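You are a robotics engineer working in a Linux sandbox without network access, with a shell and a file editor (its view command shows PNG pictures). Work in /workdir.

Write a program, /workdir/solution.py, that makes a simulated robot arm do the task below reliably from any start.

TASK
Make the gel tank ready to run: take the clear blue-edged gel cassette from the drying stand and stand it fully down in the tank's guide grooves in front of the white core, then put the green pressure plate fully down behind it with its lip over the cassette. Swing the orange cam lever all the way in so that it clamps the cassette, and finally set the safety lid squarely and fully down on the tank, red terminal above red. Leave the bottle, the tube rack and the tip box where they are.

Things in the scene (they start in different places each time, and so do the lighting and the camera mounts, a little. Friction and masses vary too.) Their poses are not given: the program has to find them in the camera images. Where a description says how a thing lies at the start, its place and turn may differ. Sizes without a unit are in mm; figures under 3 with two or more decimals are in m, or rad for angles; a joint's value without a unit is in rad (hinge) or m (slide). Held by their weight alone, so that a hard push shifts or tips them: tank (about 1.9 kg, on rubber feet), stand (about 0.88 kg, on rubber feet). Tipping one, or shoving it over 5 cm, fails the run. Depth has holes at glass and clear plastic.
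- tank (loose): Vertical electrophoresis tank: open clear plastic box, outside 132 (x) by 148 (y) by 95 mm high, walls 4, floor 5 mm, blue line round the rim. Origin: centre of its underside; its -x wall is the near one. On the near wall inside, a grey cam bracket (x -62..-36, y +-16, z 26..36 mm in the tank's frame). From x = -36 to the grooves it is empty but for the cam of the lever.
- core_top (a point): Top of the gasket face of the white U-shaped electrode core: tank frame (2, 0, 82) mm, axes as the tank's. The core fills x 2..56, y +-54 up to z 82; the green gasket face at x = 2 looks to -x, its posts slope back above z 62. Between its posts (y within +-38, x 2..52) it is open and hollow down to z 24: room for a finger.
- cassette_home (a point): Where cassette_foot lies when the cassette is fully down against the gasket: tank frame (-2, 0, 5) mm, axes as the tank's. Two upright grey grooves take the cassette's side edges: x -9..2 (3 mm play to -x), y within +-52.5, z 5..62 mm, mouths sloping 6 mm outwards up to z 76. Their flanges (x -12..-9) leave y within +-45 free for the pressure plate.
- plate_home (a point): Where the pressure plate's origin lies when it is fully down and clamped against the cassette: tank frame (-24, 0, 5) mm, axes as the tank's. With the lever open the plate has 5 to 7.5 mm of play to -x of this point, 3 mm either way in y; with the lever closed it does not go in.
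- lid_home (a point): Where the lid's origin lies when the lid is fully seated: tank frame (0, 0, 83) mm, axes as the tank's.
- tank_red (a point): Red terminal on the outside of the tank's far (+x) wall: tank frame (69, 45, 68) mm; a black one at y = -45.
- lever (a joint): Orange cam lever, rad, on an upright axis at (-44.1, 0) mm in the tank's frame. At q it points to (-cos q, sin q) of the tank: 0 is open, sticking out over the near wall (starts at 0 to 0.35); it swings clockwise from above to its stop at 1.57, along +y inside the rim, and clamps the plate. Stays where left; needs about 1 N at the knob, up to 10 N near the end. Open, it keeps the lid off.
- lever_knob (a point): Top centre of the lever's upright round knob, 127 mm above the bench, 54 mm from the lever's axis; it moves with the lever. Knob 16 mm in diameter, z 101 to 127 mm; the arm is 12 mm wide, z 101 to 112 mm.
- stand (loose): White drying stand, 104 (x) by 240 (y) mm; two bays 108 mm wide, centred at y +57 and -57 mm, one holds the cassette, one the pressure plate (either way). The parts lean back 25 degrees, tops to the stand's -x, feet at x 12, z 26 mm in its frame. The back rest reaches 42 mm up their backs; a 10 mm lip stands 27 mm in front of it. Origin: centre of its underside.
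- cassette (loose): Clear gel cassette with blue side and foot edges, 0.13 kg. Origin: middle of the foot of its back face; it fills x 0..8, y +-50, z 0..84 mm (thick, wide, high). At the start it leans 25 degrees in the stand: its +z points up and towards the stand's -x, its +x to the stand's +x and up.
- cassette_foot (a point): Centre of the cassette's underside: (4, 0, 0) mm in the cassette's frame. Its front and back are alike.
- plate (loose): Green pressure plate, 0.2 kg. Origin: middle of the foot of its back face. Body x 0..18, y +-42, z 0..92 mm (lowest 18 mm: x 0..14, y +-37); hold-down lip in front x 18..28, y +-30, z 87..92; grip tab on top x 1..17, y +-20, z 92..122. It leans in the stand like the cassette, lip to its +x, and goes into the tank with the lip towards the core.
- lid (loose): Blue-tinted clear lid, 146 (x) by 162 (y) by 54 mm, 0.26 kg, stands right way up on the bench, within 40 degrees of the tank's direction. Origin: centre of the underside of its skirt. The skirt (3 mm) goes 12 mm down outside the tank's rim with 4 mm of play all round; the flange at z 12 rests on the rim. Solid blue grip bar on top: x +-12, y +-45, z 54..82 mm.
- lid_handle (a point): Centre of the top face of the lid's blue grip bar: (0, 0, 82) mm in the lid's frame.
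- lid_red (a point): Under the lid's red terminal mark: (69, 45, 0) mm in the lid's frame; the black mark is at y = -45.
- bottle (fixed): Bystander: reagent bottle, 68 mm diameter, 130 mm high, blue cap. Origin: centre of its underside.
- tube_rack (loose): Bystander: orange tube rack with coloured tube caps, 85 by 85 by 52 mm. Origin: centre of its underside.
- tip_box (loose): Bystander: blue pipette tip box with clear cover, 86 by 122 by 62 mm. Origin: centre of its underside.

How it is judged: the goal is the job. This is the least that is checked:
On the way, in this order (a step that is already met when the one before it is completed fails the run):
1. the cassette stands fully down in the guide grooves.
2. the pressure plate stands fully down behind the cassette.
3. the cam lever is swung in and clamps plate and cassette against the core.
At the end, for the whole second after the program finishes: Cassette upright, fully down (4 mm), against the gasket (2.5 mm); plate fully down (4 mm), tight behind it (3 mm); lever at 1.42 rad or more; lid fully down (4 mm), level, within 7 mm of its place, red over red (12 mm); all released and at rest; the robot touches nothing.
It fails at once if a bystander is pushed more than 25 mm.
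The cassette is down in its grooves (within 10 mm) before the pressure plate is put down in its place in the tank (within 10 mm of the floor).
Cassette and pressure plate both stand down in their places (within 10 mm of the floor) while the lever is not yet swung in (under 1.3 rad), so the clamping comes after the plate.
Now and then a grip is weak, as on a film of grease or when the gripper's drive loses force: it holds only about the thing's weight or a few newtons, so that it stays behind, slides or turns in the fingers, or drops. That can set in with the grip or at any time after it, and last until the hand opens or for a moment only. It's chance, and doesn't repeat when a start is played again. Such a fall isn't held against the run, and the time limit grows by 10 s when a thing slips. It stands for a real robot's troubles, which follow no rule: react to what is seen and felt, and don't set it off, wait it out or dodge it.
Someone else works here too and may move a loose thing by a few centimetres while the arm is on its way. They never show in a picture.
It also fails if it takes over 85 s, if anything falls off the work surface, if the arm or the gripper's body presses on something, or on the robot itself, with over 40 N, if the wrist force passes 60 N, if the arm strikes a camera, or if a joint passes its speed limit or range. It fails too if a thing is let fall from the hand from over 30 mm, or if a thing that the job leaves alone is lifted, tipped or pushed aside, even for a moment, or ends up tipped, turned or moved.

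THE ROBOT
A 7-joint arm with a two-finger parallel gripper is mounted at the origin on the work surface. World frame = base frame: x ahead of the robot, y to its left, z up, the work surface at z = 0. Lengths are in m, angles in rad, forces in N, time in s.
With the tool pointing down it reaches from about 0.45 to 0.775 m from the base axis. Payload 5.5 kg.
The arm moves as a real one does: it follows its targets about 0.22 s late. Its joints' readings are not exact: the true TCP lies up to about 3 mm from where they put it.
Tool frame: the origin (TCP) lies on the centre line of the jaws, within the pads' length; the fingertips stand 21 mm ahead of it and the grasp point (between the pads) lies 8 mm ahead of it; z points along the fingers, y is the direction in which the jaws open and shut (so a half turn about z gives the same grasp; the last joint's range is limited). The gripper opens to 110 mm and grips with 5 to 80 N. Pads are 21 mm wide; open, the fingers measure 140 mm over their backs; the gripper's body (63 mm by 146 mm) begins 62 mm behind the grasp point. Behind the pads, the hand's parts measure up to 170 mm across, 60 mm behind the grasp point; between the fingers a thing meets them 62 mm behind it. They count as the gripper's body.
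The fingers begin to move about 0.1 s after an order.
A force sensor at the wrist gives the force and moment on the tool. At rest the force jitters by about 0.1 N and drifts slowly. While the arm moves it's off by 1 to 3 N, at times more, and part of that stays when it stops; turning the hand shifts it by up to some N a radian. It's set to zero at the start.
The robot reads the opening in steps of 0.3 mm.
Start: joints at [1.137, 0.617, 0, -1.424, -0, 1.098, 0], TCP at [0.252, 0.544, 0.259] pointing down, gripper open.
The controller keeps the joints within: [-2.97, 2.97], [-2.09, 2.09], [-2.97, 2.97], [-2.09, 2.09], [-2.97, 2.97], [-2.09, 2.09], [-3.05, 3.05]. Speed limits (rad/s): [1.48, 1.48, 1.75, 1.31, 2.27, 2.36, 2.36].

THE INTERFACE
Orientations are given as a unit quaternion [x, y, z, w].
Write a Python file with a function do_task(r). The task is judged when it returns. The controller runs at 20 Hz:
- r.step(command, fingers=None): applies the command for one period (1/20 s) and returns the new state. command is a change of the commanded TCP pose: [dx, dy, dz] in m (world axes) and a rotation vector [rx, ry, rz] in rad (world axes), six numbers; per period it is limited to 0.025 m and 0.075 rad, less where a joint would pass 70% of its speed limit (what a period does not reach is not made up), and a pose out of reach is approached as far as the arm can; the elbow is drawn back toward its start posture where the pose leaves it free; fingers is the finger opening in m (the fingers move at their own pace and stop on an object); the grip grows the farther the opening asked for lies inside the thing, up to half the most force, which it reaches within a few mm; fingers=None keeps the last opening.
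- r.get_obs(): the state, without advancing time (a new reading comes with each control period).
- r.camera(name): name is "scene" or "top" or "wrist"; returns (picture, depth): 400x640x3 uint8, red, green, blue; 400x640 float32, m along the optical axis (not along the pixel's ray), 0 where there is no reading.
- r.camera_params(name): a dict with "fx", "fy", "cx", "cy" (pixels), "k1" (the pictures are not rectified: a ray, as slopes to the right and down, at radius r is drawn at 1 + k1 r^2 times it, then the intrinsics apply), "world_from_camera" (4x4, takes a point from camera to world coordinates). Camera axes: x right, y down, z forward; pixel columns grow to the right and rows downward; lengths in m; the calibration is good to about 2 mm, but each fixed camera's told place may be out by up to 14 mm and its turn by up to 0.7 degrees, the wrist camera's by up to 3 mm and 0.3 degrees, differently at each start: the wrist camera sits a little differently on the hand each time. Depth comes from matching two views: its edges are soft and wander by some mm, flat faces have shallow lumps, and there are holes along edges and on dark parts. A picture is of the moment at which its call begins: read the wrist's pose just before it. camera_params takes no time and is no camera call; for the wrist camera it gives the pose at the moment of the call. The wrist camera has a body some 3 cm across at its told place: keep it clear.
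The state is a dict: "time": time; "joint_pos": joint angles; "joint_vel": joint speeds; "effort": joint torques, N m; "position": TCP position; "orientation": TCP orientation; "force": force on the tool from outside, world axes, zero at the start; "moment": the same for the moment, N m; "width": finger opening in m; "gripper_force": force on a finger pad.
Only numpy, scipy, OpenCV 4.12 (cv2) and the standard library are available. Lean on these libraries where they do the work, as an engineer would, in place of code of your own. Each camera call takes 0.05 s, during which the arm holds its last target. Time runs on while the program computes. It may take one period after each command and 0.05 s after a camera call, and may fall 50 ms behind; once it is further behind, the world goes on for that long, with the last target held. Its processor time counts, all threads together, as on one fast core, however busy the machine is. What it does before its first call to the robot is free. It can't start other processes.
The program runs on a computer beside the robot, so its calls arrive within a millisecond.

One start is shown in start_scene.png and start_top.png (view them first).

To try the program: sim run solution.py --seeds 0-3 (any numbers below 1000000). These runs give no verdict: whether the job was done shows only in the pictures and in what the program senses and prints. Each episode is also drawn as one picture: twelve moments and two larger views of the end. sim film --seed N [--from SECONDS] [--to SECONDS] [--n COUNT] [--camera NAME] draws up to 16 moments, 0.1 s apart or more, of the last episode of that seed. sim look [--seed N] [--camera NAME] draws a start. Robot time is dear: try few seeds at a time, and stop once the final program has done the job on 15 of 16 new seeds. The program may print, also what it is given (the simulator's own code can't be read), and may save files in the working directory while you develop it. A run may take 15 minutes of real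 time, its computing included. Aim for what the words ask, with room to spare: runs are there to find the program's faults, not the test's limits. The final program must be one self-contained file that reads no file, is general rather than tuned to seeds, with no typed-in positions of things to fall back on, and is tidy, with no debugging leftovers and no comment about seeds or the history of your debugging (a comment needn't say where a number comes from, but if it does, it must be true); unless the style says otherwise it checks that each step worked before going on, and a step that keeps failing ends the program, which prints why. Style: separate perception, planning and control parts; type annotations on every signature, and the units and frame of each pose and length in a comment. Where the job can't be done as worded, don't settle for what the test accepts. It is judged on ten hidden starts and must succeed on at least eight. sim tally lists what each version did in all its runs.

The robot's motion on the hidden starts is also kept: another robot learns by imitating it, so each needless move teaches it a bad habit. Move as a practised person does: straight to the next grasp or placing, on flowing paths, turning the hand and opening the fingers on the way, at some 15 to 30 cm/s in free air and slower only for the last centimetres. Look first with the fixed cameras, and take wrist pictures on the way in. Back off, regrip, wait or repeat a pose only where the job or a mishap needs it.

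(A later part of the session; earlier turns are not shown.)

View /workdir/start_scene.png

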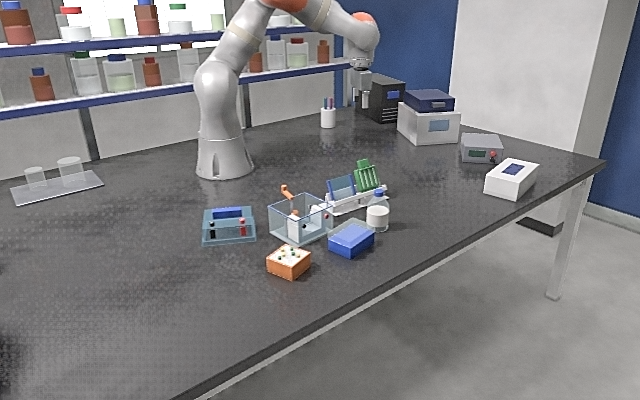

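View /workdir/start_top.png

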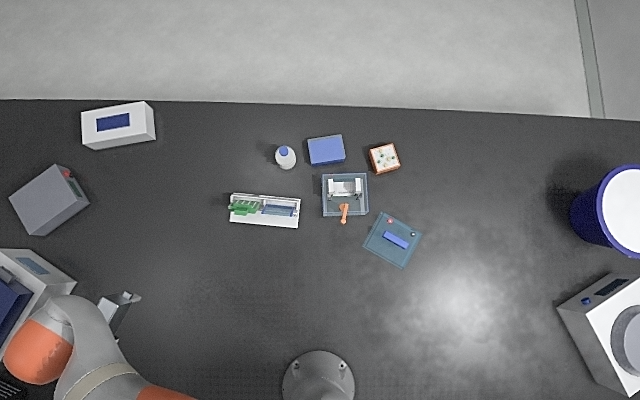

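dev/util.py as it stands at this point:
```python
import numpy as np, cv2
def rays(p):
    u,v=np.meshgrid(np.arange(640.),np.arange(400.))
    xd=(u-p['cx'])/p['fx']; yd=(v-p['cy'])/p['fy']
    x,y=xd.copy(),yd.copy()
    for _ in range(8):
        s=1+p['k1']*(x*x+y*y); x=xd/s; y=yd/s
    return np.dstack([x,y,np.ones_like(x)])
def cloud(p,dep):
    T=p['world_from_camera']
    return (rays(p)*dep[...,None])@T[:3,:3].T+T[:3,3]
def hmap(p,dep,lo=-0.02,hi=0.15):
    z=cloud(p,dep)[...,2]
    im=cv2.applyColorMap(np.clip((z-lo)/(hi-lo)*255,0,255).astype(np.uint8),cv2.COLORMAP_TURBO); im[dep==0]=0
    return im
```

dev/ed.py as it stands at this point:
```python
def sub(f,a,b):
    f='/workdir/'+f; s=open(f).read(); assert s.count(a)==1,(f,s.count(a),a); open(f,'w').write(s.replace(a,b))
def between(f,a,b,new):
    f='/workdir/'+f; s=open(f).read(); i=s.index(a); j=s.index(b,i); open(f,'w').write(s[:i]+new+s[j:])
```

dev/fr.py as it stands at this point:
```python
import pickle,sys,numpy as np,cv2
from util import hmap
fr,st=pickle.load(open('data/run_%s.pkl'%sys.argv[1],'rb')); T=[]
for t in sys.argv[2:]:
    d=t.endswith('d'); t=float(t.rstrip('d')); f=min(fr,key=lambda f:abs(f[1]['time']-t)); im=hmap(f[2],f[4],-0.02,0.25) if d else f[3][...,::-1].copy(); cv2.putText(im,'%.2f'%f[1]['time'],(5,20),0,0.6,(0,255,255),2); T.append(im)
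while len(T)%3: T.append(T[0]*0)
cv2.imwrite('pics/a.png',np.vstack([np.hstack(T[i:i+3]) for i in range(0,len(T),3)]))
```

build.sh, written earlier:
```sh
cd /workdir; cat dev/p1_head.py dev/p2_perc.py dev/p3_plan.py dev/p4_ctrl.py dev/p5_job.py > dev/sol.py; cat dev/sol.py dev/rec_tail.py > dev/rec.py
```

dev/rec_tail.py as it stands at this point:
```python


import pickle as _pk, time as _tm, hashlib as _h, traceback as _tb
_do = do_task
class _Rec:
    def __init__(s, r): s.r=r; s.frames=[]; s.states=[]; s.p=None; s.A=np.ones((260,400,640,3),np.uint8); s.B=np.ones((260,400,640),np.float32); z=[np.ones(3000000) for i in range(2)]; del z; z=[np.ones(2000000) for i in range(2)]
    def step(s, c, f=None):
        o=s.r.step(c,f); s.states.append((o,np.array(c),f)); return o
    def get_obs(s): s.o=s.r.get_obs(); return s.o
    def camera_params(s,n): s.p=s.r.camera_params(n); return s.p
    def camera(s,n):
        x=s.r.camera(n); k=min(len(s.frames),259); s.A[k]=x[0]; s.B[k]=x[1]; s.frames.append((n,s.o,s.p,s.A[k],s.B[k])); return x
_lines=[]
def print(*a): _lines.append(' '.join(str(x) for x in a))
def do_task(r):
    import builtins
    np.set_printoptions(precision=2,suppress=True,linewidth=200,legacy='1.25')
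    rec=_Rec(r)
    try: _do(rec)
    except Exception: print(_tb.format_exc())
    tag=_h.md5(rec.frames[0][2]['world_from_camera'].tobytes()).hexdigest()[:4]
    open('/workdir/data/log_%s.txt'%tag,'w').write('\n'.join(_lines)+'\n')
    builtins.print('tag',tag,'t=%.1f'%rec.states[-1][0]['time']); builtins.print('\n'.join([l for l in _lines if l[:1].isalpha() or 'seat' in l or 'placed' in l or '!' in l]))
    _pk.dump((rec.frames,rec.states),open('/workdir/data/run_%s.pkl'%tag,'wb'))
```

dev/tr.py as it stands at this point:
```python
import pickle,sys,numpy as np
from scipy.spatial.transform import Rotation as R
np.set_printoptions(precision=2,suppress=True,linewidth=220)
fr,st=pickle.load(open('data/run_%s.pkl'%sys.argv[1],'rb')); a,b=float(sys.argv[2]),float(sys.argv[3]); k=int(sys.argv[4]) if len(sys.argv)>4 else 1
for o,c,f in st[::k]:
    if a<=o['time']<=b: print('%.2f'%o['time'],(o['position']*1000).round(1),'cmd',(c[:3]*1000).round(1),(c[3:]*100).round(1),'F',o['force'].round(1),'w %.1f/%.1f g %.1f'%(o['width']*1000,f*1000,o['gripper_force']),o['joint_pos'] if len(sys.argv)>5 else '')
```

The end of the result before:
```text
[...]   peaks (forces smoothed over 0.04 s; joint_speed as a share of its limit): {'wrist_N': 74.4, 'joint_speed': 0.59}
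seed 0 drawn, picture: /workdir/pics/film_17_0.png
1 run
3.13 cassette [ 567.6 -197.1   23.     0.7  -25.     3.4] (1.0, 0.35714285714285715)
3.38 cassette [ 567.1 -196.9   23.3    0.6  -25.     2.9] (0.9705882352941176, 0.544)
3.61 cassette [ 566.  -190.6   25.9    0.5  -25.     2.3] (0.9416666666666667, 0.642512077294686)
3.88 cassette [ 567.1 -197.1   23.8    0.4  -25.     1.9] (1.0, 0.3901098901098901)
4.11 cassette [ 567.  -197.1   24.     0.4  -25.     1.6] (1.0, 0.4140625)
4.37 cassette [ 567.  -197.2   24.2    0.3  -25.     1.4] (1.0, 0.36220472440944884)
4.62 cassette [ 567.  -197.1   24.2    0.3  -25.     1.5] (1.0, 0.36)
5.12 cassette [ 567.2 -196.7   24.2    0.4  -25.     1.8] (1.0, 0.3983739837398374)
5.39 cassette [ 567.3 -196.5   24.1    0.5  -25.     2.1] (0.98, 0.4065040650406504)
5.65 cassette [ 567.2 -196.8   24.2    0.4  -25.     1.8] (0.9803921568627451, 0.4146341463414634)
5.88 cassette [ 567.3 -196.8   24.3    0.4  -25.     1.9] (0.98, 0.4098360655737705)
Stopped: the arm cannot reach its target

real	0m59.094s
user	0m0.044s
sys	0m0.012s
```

```bash
cd /workdir; sim film --seed 0 --from 13.6 --to 15.84 --n 12 --camera wrist; ls -t pics | head -3
```

View /workdir/pics/film_17_0.png

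```text
picture: /workdir/pics/part_0_0.png
part_0_0.png
film_17_0.png
film_16_0.png
```

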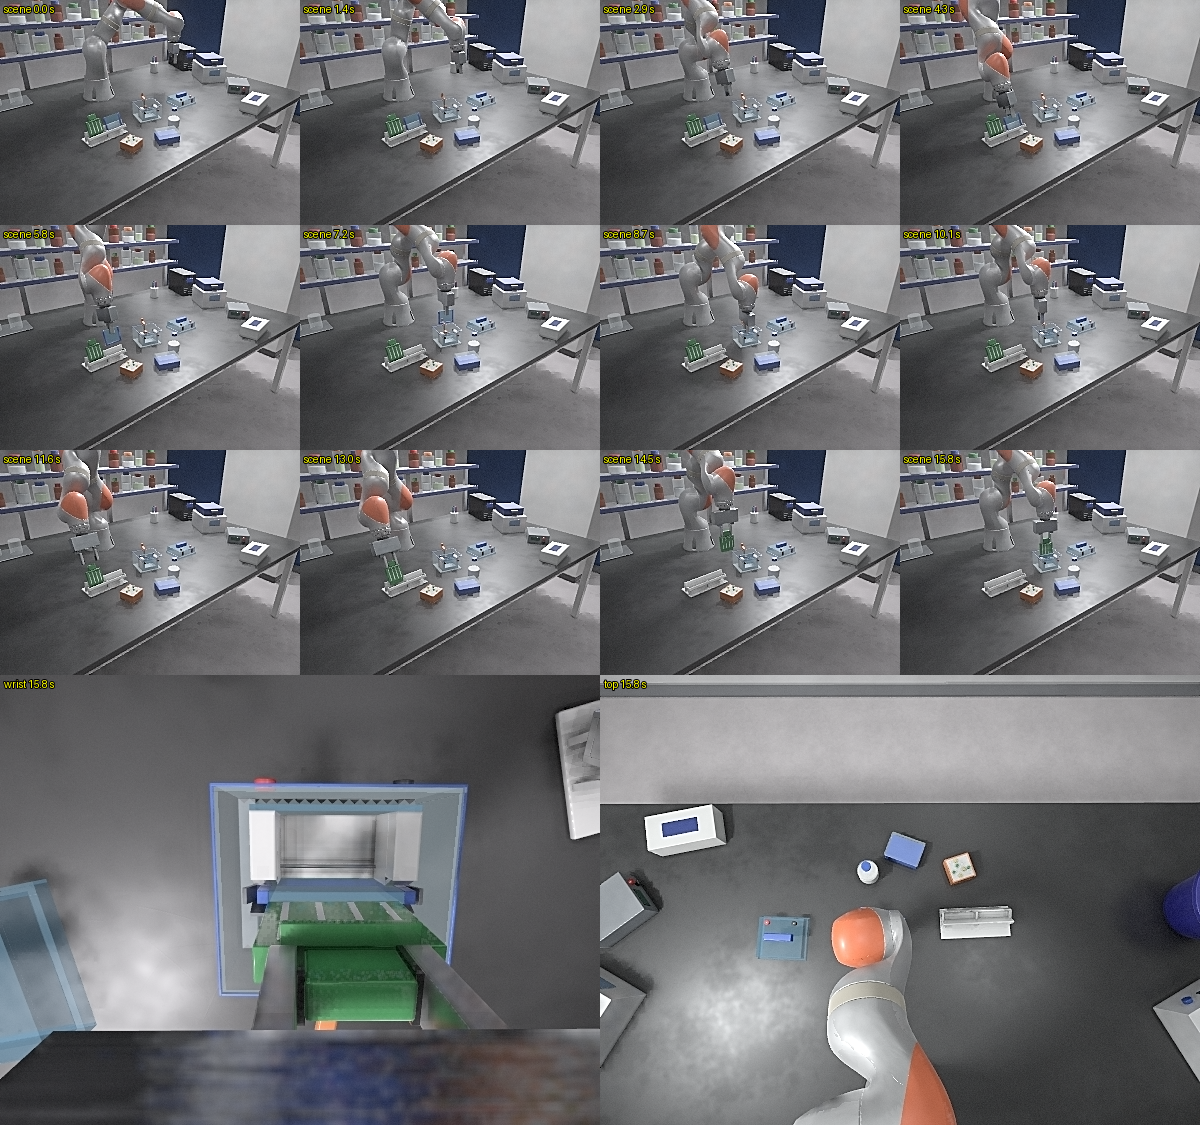

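```bash
cd /workdir; cat > dev/rec_tail.py <<'E'


import pickle as _pk, time as _tm, hashlib as _h, traceback as _tb, os as _os, builtins as _b
_do = do_task
class _Rec:
    def __init__(s, r):
        s.r=r; s.k=0; s.tmp='/workdir/data/tmp_%d_%d'%(_os.getpid(),_tm.time_ns())
        s.A=np.memmap(s.tmp,dtype=[('a',np.uint8,(400,640,3)),('b',np.float16,(400,640))],mode='w+',shape=(200,)); s.A['a']=1; s.A['b']=1
        z=[np.ones(3000000) for i in range(2)]; del z; z=[np.ones(2000000) for i in range(2)]; s.f=None
    def step(s, c, f=None):
        o=s.r.step(c,f); s.f.write(_pk.dumps(('s',o,np.array(c),f))); return o
    def get_obs(s): s.o=s.r.get_obs(); return s.o
    def camera_params(s,n):
        global _log
        s.p=s.r.camera_params(n)
        if s.f is None:
            tag=_h.md5(s.p['world_from_camera'].tobytes()).hexdigest()[:4]; _b.print('tag',tag,flush=True)
            _os.replace(s.tmp,'/workdir/data/run_%s.img'%tag); s.f=open('/workdir/data/run_%s.pkl'%tag,'wb',buffering=0); _log=open('/workdir/data/log_%s.txt'%tag,'w',buffering=1)
        return s.p
    def camera(s,n):
        x=s.r.camera(n)
        if s.k<200: s.A['a'][s.k]=x[0]; s.A['b'][s.k].view(np.uint16)[:]=x[1]*20000; s.f.write(_pk.dumps(('f',n,s.o,s.p,s.k))); s.k+=1
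        return x
def print(*a):
    l=' '.join(str(x) for x in a); _log.write(l+'\n')
    if l[:1].isalpha() or '!' in l: _b.print(l,flush=True)
def do_task(r):
    np.set_printoptions(precision=2,suppress=True,linewidth=200,legacy='1.25')
    rec=_Rec(r)
    try: _do(rec)
    except Exception: print(_tb.format_exc())
E
cat >> dev/util.py <<'E'
import pickle
def load(tag):
    A=np.memmap('/workdir/data/run_%s.img'%tag,dtype=[('a',np.uint8,(400,640,3)),('b',np.uint16,(400,640))],mode='r'); fr=[];st=[]
    f=open('/workdir/data/run_%s.pkl'%tag,'rb')
    while True:
        try: x=pickle.load(f)
        except Exception: break
        if x[0]=='s': st.append(x[1:])
        else: fr.append(x[1:4]+(A['a'][x[4]],Lazy(A['b'][x[4]])))
    return fr,st
def Lazy(a): return (a/np.float32(20000)).astype(np.float32)
E
sed -i "s/^fr,st=pickle.load(open('data\/run_%s.pkl'%sys.argv\[1\],'rb'))/from util import load; fr,st=load(sys.argv[1])/" dev/tr.py dev/fr.py
sh dev/build.sh; time sim run dev/rec.py --seeds 0; cat data/log_490b.txt
```

```text
seed 0: stopped at 0.00 s: the program stopped with an error, or used up its computing time (0.0 s)
  peaks (forces smoothed over 0.04 s; joint_speed as a share of its limit): {'wrist_N': 0.0, 'joint_speed': 0.0}
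  printed:
    Traceback (most recent call last):
    OSError: [Errno 27] File too large
    
    During handling of the above exception, another exception occurred:
    
    Traceback (most recent call last):
      File "/workdir/dev/rec.py", line 990, in do_task
        rec=_Rec(r)
      File "/workdir/dev/rec.py", line 969, in __init__
        s.A=np.memmap(s.tmp,dtype=[('a',np.uint8,(400,640,3)),('b',np.float16,(400,640))],mode='w+',shape=(200,)); s.A['a']=1; s.A['b']=1
            ~~~~~~~~~^^^^^^^^^^^^^^^^^^^^^^^^^^^^^^^^^^^^^^^^^^^^^^^^^^^^^^^^^^^^^^^^^^^^^^^^^^^^^^^^^^^^^^^^^^^^
    OSError: [Errno 27] File too large
1 run
3.13 cassette [ 567.6 -197.1   23.     0.7  -25.     3.4] (1.0, 0.35714285714285715)
3.38 cassette [ 567.1 -196.9   23.3    0.6  -25.     2.9] (0.9705882352941176, 0.544)
3.61 cassette [ 566.  -190.6   25.9    0.5  -25.     2.3] (0.9416666666666667, 0.642512077294686)
3.88 cassette [ 567.1 -197.1   23.8    0.4  -25.     1.9] (1.0, 0.3901098901098901)
4.11 cassette [ 567.  -197.1   24.     0.4  -25.     1.6] (1.0, 0.4140625)
4.37 cassette [ 567.  -197.2   24.2    0.3  -25.     1.4] (1.0, 0.36220472440944884)
4.62 cassette [ 567.  -197.1   24.2    0.3  -25.     1.5] (1.0, 0.36)
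5.12 cassette [ 567.2 -196.7   24.2    0.4  -25.     1.8] (1.0, 0.3983739837398374)
5.39 cassette [ 567.3 -196.5   24.1    0.5  -25.     2.1] (0.98, 0.4065040650406504)
5.65 cassette [ 567.2 -196.8   24.2    0.4  -25.     1.8] (0.9803921568627451, 0.4146341463414634)
5.88 cassette [ 567.3 -196.8   24.3    0.4  -25.     1.9] (0.98, 0.4098360655737705)
Stopped: the arm cannot reach its target

real	0m1.515s
user	0m0.048s
sys	0m0.015s
```

```bash
cd /workdir; rm -f data/tmp_*; cd dev; python3 - <<'E'
from ed import *
R='dev/rec_tail.py'
between(R,"        s.r=r;","        z=[","        s.r=r; s.k=0\n")
sub(R,"_os.replace(s.tmp,'/workdir/data/run_%s.img'%tag); ","s.d='/workdir/data/fr_'+tag; _os.makedirs(s.d,exist_ok=True); ")
between(R,"        if s.k<200","        return x","        f=open('%s/%d'%(s.d,s.k),'wb'); f.write(np.ascontiguousarray(x[0])); f.write((x[1]*20000).astype(np.uint16)); f.close(); s.f.write(_pk.dumps(('f',n,s.o,s.p,s.k))); s.k+=1\n")
between('dev/util.py',"    A=np.memmap","    f=open(","    fr=[];st=[]\n")
sub('dev/util.py',"else: fr.append(x[1:4]+(A['a'][x[4]],Lazy(A['b'][x[4]])))","else:\n            A=np.fromfile('/workdir/data/fr_%s/%d'%(tag,x[4]),dtype=[('a',np.uint8,(400,640,3)),('b',np.uint16,(400,640))])[0]; fr.append(x[1:4]+(A['a'],Lazy(A['b'])))")
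E
cd ..; sh dev/build.sh; time sim run dev/rec.py --seeds 0; cat data/log_490b.txt
```

```text
seed 0: stopped at 15.84 s: the force at the wrist passed 60 N (15.84 s)
  peaks (forces smoothed over 0.04 s; joint_speed as a share of its limit): {'wrist_N': 74.47, 'joint_speed': 0.59}
  printed:
    tag 490b
seed 0 drawn, picture: /workdir/pics/film_19_0.png
1 run
3.40 cassette [ 567.2 -196.9   22.7    0.7  -25.     3.1] (0.9, 0.38)
3.65 cassette [ 567.3 -197.1   22.9    0.5  -25.     2.2] (0.97, 0.59)
3.90 cassette [ 567.4 -196.2   22.9    0.5  -25.     2.5] (0.99, 0.44)
4.15 cassette [ 567.3 -195.7   23.     0.6  -25.     2.8] (0.97, 0.5)
4.40 cassette [ 567.7 -195.9   23.1    0.6  -25.     2.6] (0.94, 0.42)
4.65 cassette [ 567.7 -195.9   23.2    0.6  -25.     2.5] (0.92, 0.41)
5.00 gripped 0.007749 39.959986209869385 [-0.67  0.73  0.29 -1.91  0.19  0.15 -2.28]
5.10   held True [ 0.9 -0.2 -0.3 -0.2 -0.7  0.1] [-0.1 -0.   0.3] (1.0, 0.28) 0.007749 40.0
5.35   held True [ 0.8 -0.2  1.7 -0.4 -0.4  0.2] [-0.3 -0.2 -1.6] (0.97, 0.29) 0.007749 40.0
5.60   held True [ 0.8 -0.4  1.8 -0.4 -0.5  0.2] [-0.2 -0.1 -1.7] (0.91, 0.44) 0.007749 40.0
5.85   held True [ 0.8 -0.3  1.6 -0.4 -0.3  0.2] [-0.2 -0.3 -1.6] (0.87, 0.42) 0.007749 40.0
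6.10   held True [ 0.6 -0.   1.4 -0.4 -0.2  0.2] [-0.5 -0.3 -1.4] (0.97, 0.47) 0.007749 40.0
6.35   held True [ 0.6  0.1  1.6 -0.4 -0.5  0.1] [-0.7  0.1 -1.5] (0.98, 0.49) 0.007749 40.0
6.60   held True [ 0.7  0.1  1.9 -0.6 -0.6  0.1] [-0.9  0.2 -1.9] (0.97, 0.49) 0.007749 40.0
6.60 tank [517.1  73.6  -3.5   0.    0.  -13.6] None (1.0, 0.48)
6.85   held True [ 0.7  0.1  1.4 -0.6 -0.1  0.2] [-0.9 -0.5 -1.3] (0.9, 0.56) 0.007749 40.0
6.85 tank [517.5  73.4  -3.1   0.    0.  -13.5] 0.15479613979477075 (0.89, 0.66)
7.10   held True [ 0.9  0.1  1.9 -0.5 -0.7  0.1] [-0.8  0.1 -1.9] (0.94, 0.51) 0.007749 40.0
7.10 tank [517.9  73.5  -3.    0.    0.  -13.5] 0.1814499587622416 (0.97, 0.82)
7.35   held True [ 0.8  0.1  1.9 -0.5 -0.6  0.1] [-0.7  0.1 -1.9] (0.95, 0.5) 0.007749 40.0
7.35 tank [518.1  73.7  -3.    0.    0.  -13.4] 0.19885606012813847 (0.97, 0.8)
7.60   held True [ 0.8 -0.2  1.7 -0.3 -0.4  0.1] [-0.2 -0.2 -1.7] (0.97, 0.49) 0.007749 40.0
7.60 tank [518.2  73.9  -3.    0.    0.  -13.5] 0.19532500326113938 (0.99, 0.75)
7.85   held True [ 0.7  0.1  1.7 -0.3 -0.5  0.1] [-0.6 -0.  -1.7] (0.97, 0.49) 0.007749 40.0
7.85 tank [518.3  73.9  -2.9   0.    0.  -13.5] 0.20489194256366725 (1.0, 0.67)
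8.10   held True [ 0.8  0.   2.  -0.3 -0.7  0.1] [-0.5  0.2 -2. ] (1.0, 0.45) 0.007749 40.0
8.10 tank [518.2  73.8  -2.9   0.    0.  -13.4] 0.21976014125885016 (1.0, 0.61)
8.35   held True [ 0.8  0.   1.8 -0.4 -0.6  0.1] [-0.5 -0.  -1.7] (0.93, 0.45) 0.007749 40.0
8.35 tank [518.3  74.   -2.9   0.    0.  -13.5] 0.2249059864566083 (1.0, 0.55)
8.60   held True [ 0.8 -0.   1.6 -0.4 -0.3  0. ] [-0.5 -0.3 -1.5] (0.67, 0.45) 0.007749 40.0
8.60 tank [518.3  74.   -2.8   0.    0.  -13.5] 0.25112694879989583 (1.0, 0.52)
8.85 the hand met 6 N [-2.54 -3.27 18.68]
8.85 seat [ 0.1 -0.8  0.7 -0.4 -0.3  0.1]
9.65 tank [518.2  74.   -2.8   0.    0.  -13.6] 0.21473378038249427 (1.0, 0.57)
9.65 placed None (0.55, 0.52)
11.10 plate [ 572.  -312.3   22.3    0.5  -25.     2.3] (0.96, 0.56)
11.35 plate [ 571.5 -312.3   22.2    0.5  -25.     2.1] (0.96, 0.85)
11.60 plate [ 571.5 -311.6   22.3    0.5  -25.     2.3] (0.93, 0.78)
11.85 plate [ 571.7 -311.5   22.3    0.5  -25.     2.4] (0.95, 0.77)
12.10 plate [ 571.8 -311.7   22.5    0.5  -25.     2.3] (0.96, 0.74)
12.55 gripped 0.039893 39.983176589012146 [-0.73  0.71  0.11 -1.75  0.55  0.4  -1.18]
12.65   held True [-1.5  0.1 -0.7 -0.1  1.2  0.1] [-0.9  0.3  0.9] (1.0, 0.69) 0.039893 40.0
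12.90   held True [-1.4 -0.  -0.7 -0.2  1.1  0.1] [-0.8  0.3  0.9] (0.97, 0.7) 0.039893 40.0
13.15   held True [-1.4 -0.1 -0.8 -0.2  0.7  0.1] [-0.1  0.4  0.9] (0.98, 0.83) 0.039893 40.0
13.40   held True [-1.3 -0.2 -0.6 -0.2  0.8  0.1] [-0.2  0.3  0.7] (0.97, 0.82) 0.039893 40.0
13.65   held True [-1.5 -0.1 -0.7 -0.2  1.   0.1] [-0.6  0.3  0.9] (0.97, 0.76) 0.039893 40.0
13.90   held True [-1.7 -0.1 -1.  -0.1  2.   0. ] [-2.3  0.2  1.4] (1.0, 0.59) 0.039893 40.0
13.90 tank [515.7  74.6  -2.7   0.    0.  -13.5] None (0.96, 0.49)
14.15   held True [-1.6  0.3 -0.7 -0.2  1.6  0.1] [-1.7  0.6  1. ] (0.97, 0.48) 0.039893 40.0
14.15 tank [516.2  74.8  -2.9   0.    0.  -13.6] 0.06267430263250974 (0.97, 0.69)
14.40   held True [-1.4  0.3 -0.8 -0.2  1.   0.2] [-0.7  0.6  1. ] (0.98, 0.62) 0.039893 40.0
14.40 tank [516.7  74.6  -3.    0.    0.  -13.6] 0.07538501556833532 (0.98, 0.96)
14.65   held True [-1.2 -0.1 -0.7 -0.2  0.8  0.2] [-0.4  0.4  0.8] (0.91, 0.7) 0.039893 40.0
14.65 tank [517.3  74.4  -3.    0.    0.  -13.5] 0.10583931098125991 (0.98, 0.8)
14.90   held True [-1.3 -0.5 -0.6 -0.1  1.   0.2] [-0.8 -0.2  0.8] (0.92, 0.69) 0.039893 40.0
14.90 tank [518.   74.2  -3.    0.    0.  -13.6] 0.16232684856742935 (1.0, 0.72)
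15.15   held True [-1.5 -0.1 -0.8 -0.2  1.3  0.2] [-1.1  0.3  1. ] (0.92, 0.49) 0.039893 40.0
15.15 tank [518.3  74.2  -3.    0.    0.  -13.5] None (1.0, 0.68)
15.40   held True [-1.3 -0.  -0.7 -0.2  1.1  0.2] [-0.9  0.5  0.9] (0.94, 0.48) 0.039893 40.0
15.40 tank [518.2  74.3  -3.1   0.    0.  -13.5] 0.17310679889356909 (1.0, 0.68)
15.65   held True [-1.4  0.1 -0.8 -0.3  1.2  0.2] [-1.1  0.7  1. ] (0.92, 0.47) 0.039893 40.0
15.65 tank [518.1  74.3  -3.1   0.    0.  -13.5] 0.2004745568492702 (1.0, 0.7)

real	1m5.677s
user	0m0.044s
sys	0m0.012s
```

```bash
cd /workdir; python3 dev/tr.py 490b 4.6 5.2;python3 dev/tr.py 490b 7.3 9.4; python3 dev/tr.py 490b 12.1 12.6;python3 dev/tr.py 490b 14.6 16; python3 dev/fr.py 490b 6.05 7.55 8.55 9.6 12.05 13.35 14.85 15.35 15.6
```

View /workdir/pics/a.png

```text
4.60 [ 537.3 -196.6   96.5] cmd [ 0.1 -0.1  0. ] [-0.  -0.  -0.1] F [-0.3  0.2 -0.3] w 35.9/36.0 g 0.0 
4.70 [ 537.7 -196.6   96. ] cmd [ 0.1 -0.   0. ] [-0.  -0.  -0.1] F [-0.6  0.2 -0.1] w 35.9/36.0 g 0.0 
4.75 [ 537.9 -196.7   95.8] cmd [ 0. -0.  0.] [-0.  -0.  -0.1] F [-0.5 -0.2  0.1] w 35.9/6.0 g 0.0 
4.80 [ 538.  -196.7   95.7] cmd [0. 0. 0.] [ 0. -0. -0.] F [-0.4  0.1 -0.3] w 35.9/6.0 g 0.0 
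4.85 [ 538.1 -196.7   95.7] cmd [0. 0. 0.] [ 0. -0. -0.] F [-0.5 -0.2 -0.3] w 27.0/6.0 g 0.0 
4.90 [ 538.1 -196.8   95.6] cmd [0. 0. 0.] [ 0. -0. -0.] F [-0.5  0.1 -0.2] w 13.8/6.0 g 0.0 
4.95 [ 538.2 -196.8   95.6] cmd [0. 0. 0.] [ 0. -0. -0.] F [0.4 0.6 2.2] w 8.6/6.0 g 1.3 
5.00 [ 538.4 -196.8   95.8] cmd [0. 0. 0.] [ 0. -0. -0.] F [0.6 0.5 2.9] w 7.7/6.0 g 40.0 
5.05 [ 538.4 -196.8   95.8] cmd [0. 0. 2.] [-0. -0.  0.] F [0.3 0.7 3.6] w 7.7/6.0 g 40.0 
5.15 [ 538.3 -196.8   96.2] cmd [0. 0. 5.] [-0.  0.  0.] F [ 0.6 -0.  -1.6] w 7.7/6.0 g 40.0 
5.20 [ 538.3 -196.8   96.9] cmd [0. 0. 5.] [-0.  0.  0.] F [-0.6 -0.2 -2.2] w 8.0/6.0 g 10.7 
7.30 [514.9  71.7 201.8] cmd [ 0.1  0.  -7.1] [0.  0.1 0. ] F [-0.4  0.4 -1.2] w 7.7/6.0 g 40.0 
7.40 [514.5  73.3 190.4] cmd [ 0.   0.  -6.7] [-0.1  0.  -0. ] F [-0.4  0.4 -1.4] w 7.7/6.0 g 40.0 
7.45 [514.4  73.8 185.4] cmd [ 0.1  0.1 -4.4] [-0.   0.1 -0. ] F [-0.3  0.6 -0.9] w 7.7/6.0 g 40.0 
7.50 [514.4  74.1 180.5] cmd [ 0.1  0.  -4.4] [-0.   0.1 -0. ] F [-0.3  0.2 -1. ] w 7.7/6.0 g 40.0 
7.55 [514.4  74.3 175.7] cmd [ 0.1  0.  -6.7] [-0.1  0.1 -0. ] F [-0.   0.3 -1. ] w 7.7/6.0 g 40.0 
7.65 [514.4  74.6 166.1] cmd [ 0.   0.  -6.7] [-0.  0. -0.] F [-0.6 -0.2 -1.7] w 7.7/6.0 g 40.0 
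7.70 [514.4  74.7 161.8] cmd [ 0.   0.  -4.5] [-0.   0.1 -0. ] F [-0.3  0.3 -1.2] w 7.7/6.0 g 40.0 
7.75 [514.4  74.7 157.3] cmd [ 0.   0.  -4.5] [-0.  0. -0.] F [-0.6  0.2 -1. ] w 7.7/6.0 g 40.0 
7.80 [514.4  74.8 152.8] cmd [ 0.   0.1 -6.7] [-0.   0.1 -0. ] F [-0.1  0.4 -0.9] w 7.7/6.0 g 40.0 
7.90 [514.5  74.9 143.5] cmd [ 0.   0.1 -6.7] [-0.   0.1 -0. ] F [-0.4  0.6 -1.5] w 7.7/6.0 g 40.0 
7.95 [514.5  74.9 139.2] cmd [ 0.   0.  -4.5] [-0.  0. -0.] F [-0.4  0.3 -0.8] w 7.7/6.0 g 40.0 
8.00 [514.5  74.9 134.8] cmd [ 0.   0.  -4.5] [-0.  0. -0.] F [-0.6  0.1 -1. ] w 7.7/6.0 g 40.0 
8.05 [514.5  75.  130.2] cmd [ 0.1  0.  -6.7] [-0.   0.1 -0. ] F [-0.3  0.5 -1.3] w 7.7/6.0 g 40.0 
8.15 [514.6  75.  121. ] cmd [ 0.1  0.  -6.7] [-0.1  0.1 -0. ] F [-0.7 -0.1 -1.7] w 7.7/6.0 g 40.0 
8.20 [514.7  75.1 116.7] cmd [ 0.   0.  -4.5] [-0.1  0.   0. ] F [-0.5  0.2 -0.8] w 7.7/6.0 g 40.0 
8.25 [514.7  75.1 112.3] cmd [ 0.   0.  -4.3] [-0.1  0.   0. ] F [-0.1 -0.3 -0.8] w 7.7/6.0 g 40.0 
8.30 [514.8  75.1 107.8] cmd [ 0.   0.  -5.1] [-0.1  0.   0. ] F [ 0.1 -0.1 -1.1] w 7.7/6.0 g 40.0 
8.40 [514.8  75.2  99.1] cmd [ 0.   0.  -3.5] [-0.1  0.   0. ] F [-0.3 -0.1 -1.4] w 7.7/6.0 g 40.0 
8.45 [514.8  75.2  95.3] cmd [ 0.   0.  -1.4] [-0.   0.1  0. ] F [-0.5  0.2 -1.2] w 7.7/6.0 g 40.0 
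8.50 [514.8  75.2  92. ] cmd [ 0.1  0.  -0.6] [0. 0. 0.] F [-0.   0.3 -1.7] w 7.7/6.0 g 40.0 
8.55 [514.8  75.2  89.3] cmd [ 0.1  0.  -0.2] [ 0.  0. -0.] F [-0.3  0.1 -2. ] w 7.7/6.0 g 40.0 
8.65 [514.9  75.3  85.4] cmd [ 0.1  0.  -0.2] [ 0.  0. -0.] F [-0.2 -0.5 -1.9] w 7.7/6.0 g 40.0 
8.70 [514.9  75.3  84.2] cmd [ 0.1  0.  -0.1] [0.  0.1 0. ] F [-0.2 -0.  -1.4] w 7.7/6.0 g 40.0 
8.75 [514.9  75.3  83.4] cmd [ 0.1  0.  -0.1] [ 0.  0. -0.] F [-0.1  0.1 -1.5] w 7.7/6.0 g 40.0 
8.80 [515.   75.2  82.8] cmd [ 0.   0.  -0.2] [ 0.  0. -0.] F [-0.9 -1.2  4.2] w 7.7/6.0 g 40.0 
8.85 [515.2  75.2  82.5] cmd [-0.6 -0.1  1.2] [-0.2 -0.5 -0.1] F [-2.8 -3.1 17.5] w 7.7/6.0 g 40.0 
8.90 [515.3  75.2  82.5] cmd [0. 0. 0.] [-0.  0. -0.] F [-3.7 -2.6 20.8] w 7.7/21.0 g 40.0 
8.95 [515.3  75.2  82.5] cmd [0. 0. 0.] [-0.  0. -0.] F [-3.7 -1.5 18.3] w 7.7/21.0 g 40.0 
9.00 [515.1  75.2  82.3] cmd [0. 0. 0.] [-0.  0. -0.] F [-0.7 -0.  -0.2] w 14.9/21.0 g 0.0 
9.05 [514.9  75.2  82.3] cmd [0. 0. 0.] [-0.  0. -0.] F [-0.4 -0.1 -0.2] w 18.9/21.0 g 0.0 
9.10 [514.8  75.2  82.3] cmd [0. 0. 1.] [-0.  0. -0.] F [-0.4  0.2 -0. ] w 20.4/21.0 g 0.0 
9.15 [514.8  75.2  82.4] cmd [0.  0.  2.4] [0. 0. 0.] F [-0.3 -0.  -0.2] w 20.7/21.0 g 0.0 
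9.20 [514.7  75.2  82.8] cmd [0.  0.  3.7] [-0. -0. -0.] F [-0.2 -0.1 -0.6] w 21.0/21.0 g 0.0 
9.25 [514.7  75.2  83.8] cmd [0. 0. 5.] [-0. -0. -0.] F [-0.3  0.1 -0.6] w 21.0/21.0 g 0.0 
9.30 [514.7  75.2  85.5] cmd [0.  0.  6.3] [-0. -0. -0.] F [-0.2 -0.1 -1.1] w 21.0/21.0 g 0.0 
9.35 [514.7  75.2  88.2] cmd [0.  0.  7.7] [-0. -0. -0.] F [ 0.1  0.  -1.2] w 21.0/21.0 g 0.0 
9.40 [514.7  75.2  91.9] cmd [0. 0. 8.] [-0. -0. -0.] F [-0.6 -0.1 -0.8] w 21.0/21.0 g 0.0 
12.15 [ 529.1 -313.4  133.9] cmd [ 0.1 -0.   0.1] [-0.  0. -0.] F [ 1.2 -0.7 -0. ] w 68.0/68.0 g 0.0 
12.20 [ 529.5 -313.4  133. ] cmd [ 0. -0.  0.] [-0.  0. -0.] F [ 1.  -0.7  0.3] w 68.0/68.0 g 0.0 
12.25 [ 529.8 -313.3  132.4] cmd [ 0.  -0.   0.1] [ 0. -0. -0.] F [ 0.9 -0.4  0.3] w 68.0/68.0 g 0.0 
12.30 [ 530.  -313.3  132. ] cmd [ 0.1 -0.   0.1] [ 0.  -0.  -0.1] F [ 0.5 -0.4  0.2] w 68.0/38.0 g 0.0 
12.35 [ 530.2 -313.3  131.8] cmd [0. 0. 0.] [ 0. -0.  0.] F [ 0.9 -0.5  0.3] w 68.0/38.0 g 0.0 
12.40 [ 530.3 -313.3  131.7] cmd [0. 0. 0.] [ 0. -0.  0.] F [ 0.5 -0.5  0.5] w 58.8/38.0 g 0.0 
12.45 [ 530.4 -313.3  131.6] cmd [0. 0. 0.] [ 0. -0.  0.] F [ 0.6 -0.6  0.6] w 45.9/38.0 g 0.0 
12.50 [ 530.4 -313.3  131.5] cmd [0. 0. 0.] [ 0. -0.  0.] F [ 0.9 -0.6  0.7] w 40.8/38.0 g 0.0 
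12.55 [ 530.5 -313.3  131.5] cmd [0. 0. 0.] [ 0. -0.  0.] F [-0.7 -0.3  3.2] w 39.9/38.0 g 40.0 
12.60 [ 530.5 -313.3  131.5] cmd [0. 0. 2.] [-0.  0. -0.] F [-0.7 -0.2  3.6] w 39.9/38.0 g 40.0 
14.60 [509.2 -46.2 266.8] cmd [-1.7 20.9  0. ] [ 0.1  0.2 -1.4] F [ 0.8 -0.9 -2.1] w 39.9/38.0 g 40.0 
14.70 [506.9 -17.4 266.9] cmd [-1.5 20.8 -0.1] [ 0.1  0.3 -1.4] F [ 0.9  1.  -2.5] w 39.9/38.0 g 40.0 
14.75 [505.8  -4.2 266.9] cmd [-0.8 11.9 -1.1] [ 0.   0.2 -0.8] F [ 0.5 -1.9 -2. ] w 39.9/38.0 g 40.0 
14.80 [504.7   9.2 266.8] cmd [-0.6  9.6 -2.5] [ 0.   0.2 -0.6] F [ 0.6 -0.8 -1.4] w 39.9/38.0 g 40.0 
14.85 [503.7  22.4 266.3] cmd [-0.6 10.1 -6.2] [ 0.   0.2 -0.6] F [ 0.3 -0.1 -1.9] w 39.9/38.0 g 40.0 
14.95 [501.8  45.9 263.3] cmd [-0.1  4.9 -9.1] [ 0.   0.  -0.3] F [ 0.2  1.2 -2. ] w 39.9/38.0 g 40.0 
15.00 [501.1  54.8 260.9] cmd [ 0.1  0.5 -7.1] [ 0.  -0.1 -0.1] F [ 0.4  0.4 -1.1] w 39.9/38.0 g 40.0 
15.05 [500.5  61.9 257.2] cmd [ 0.1  0.  -6.8] [ 0.  -0.1 -0. ] F [ 0.5  0.5 -0.5] w 39.9/38.0 g 40.0 
15.10 [500.1  67.3 252.5] cmd [ 0.2  0.  -9. ] [ 0.  -0.1 -0. ] F [ 0.6  1.3 -0.9] w 39.9/38.0 g 40.0 
15.20 [499.6  73.8 241.2] cmd [ 0.2  0.  -7.7] [ 0.  -0.1 -0. ] F [ 0.7 -0.4 -2.9] w 39.9/38.0 g 40.0 
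15.25 [499.5  75.6 235.8] cmd [ 0.  -0.  -4.5] [-0. -0. -0.] F [ 1. -0. -2.] w 39.9/38.0 g 40.0 
15.30 [499.5  76.8 230.4] cmd [-0.  -0.  -4.5] [-0. -0.  0.] F [ 0.7 -0.6 -2.5] w 39.9/38.0 g 40.0 
15.35 [499.4  77.6 225.2] cmd [-0.  -0.  -6.7] [-0. -0.  0.] F [ 0.9 -1.1 -2.5] w 39.9/38.0 g 40.0 
15.45 [499.4  78.4 214.9] cmd [-0.  -0.  -6.7] [-0. -0.  0.] F [ 1.1 -0.4 -2.6] w 39.9/38.0 g 40.0 
15.50 [499.4  78.7 210.3] cmd [ 0.  -0.  -4.5] [-0. -0.  0.] F [ 1.1 -1.2 -1.8] w 39.9/38.0 g 40.0 
15.55 [499.4  78.8 205.7] cmd [ 0.  -0.  -4.5] [-0. -0.  0.] F [ 0.8 -1.5 -2.5] w 39.9/38.0 g 40.0 
15.60 [499.4  78.9 201.1] cmd [ 0.  -0.  -6.7] [-0. -0.  0.] F [ 1.1 -1.4 -1.8] w 39.9/38.0 g 40.0 
15.70 [499.4  79.  191.7] cmd [ 0.  -0.  -6.7] [-0. -0.  0.] F [ 0.7 -0.9 -2.6] w 39.9/38.0 g 40.0 
15.75 [499.4  79.  187.4] cmd [-0.  -0.  -4.5] [-0. -0.  0.] F [ 1.4 -1.2 -2.2] w 39.9/38.0 g 40.0 
15.80 [499.4  79.1 182.9] cmd [-0.  -0.  -4.5] [-0. -0.  0.] F [-9.5  5.4 53.5] w 39.9/38.0 g 40.0
```

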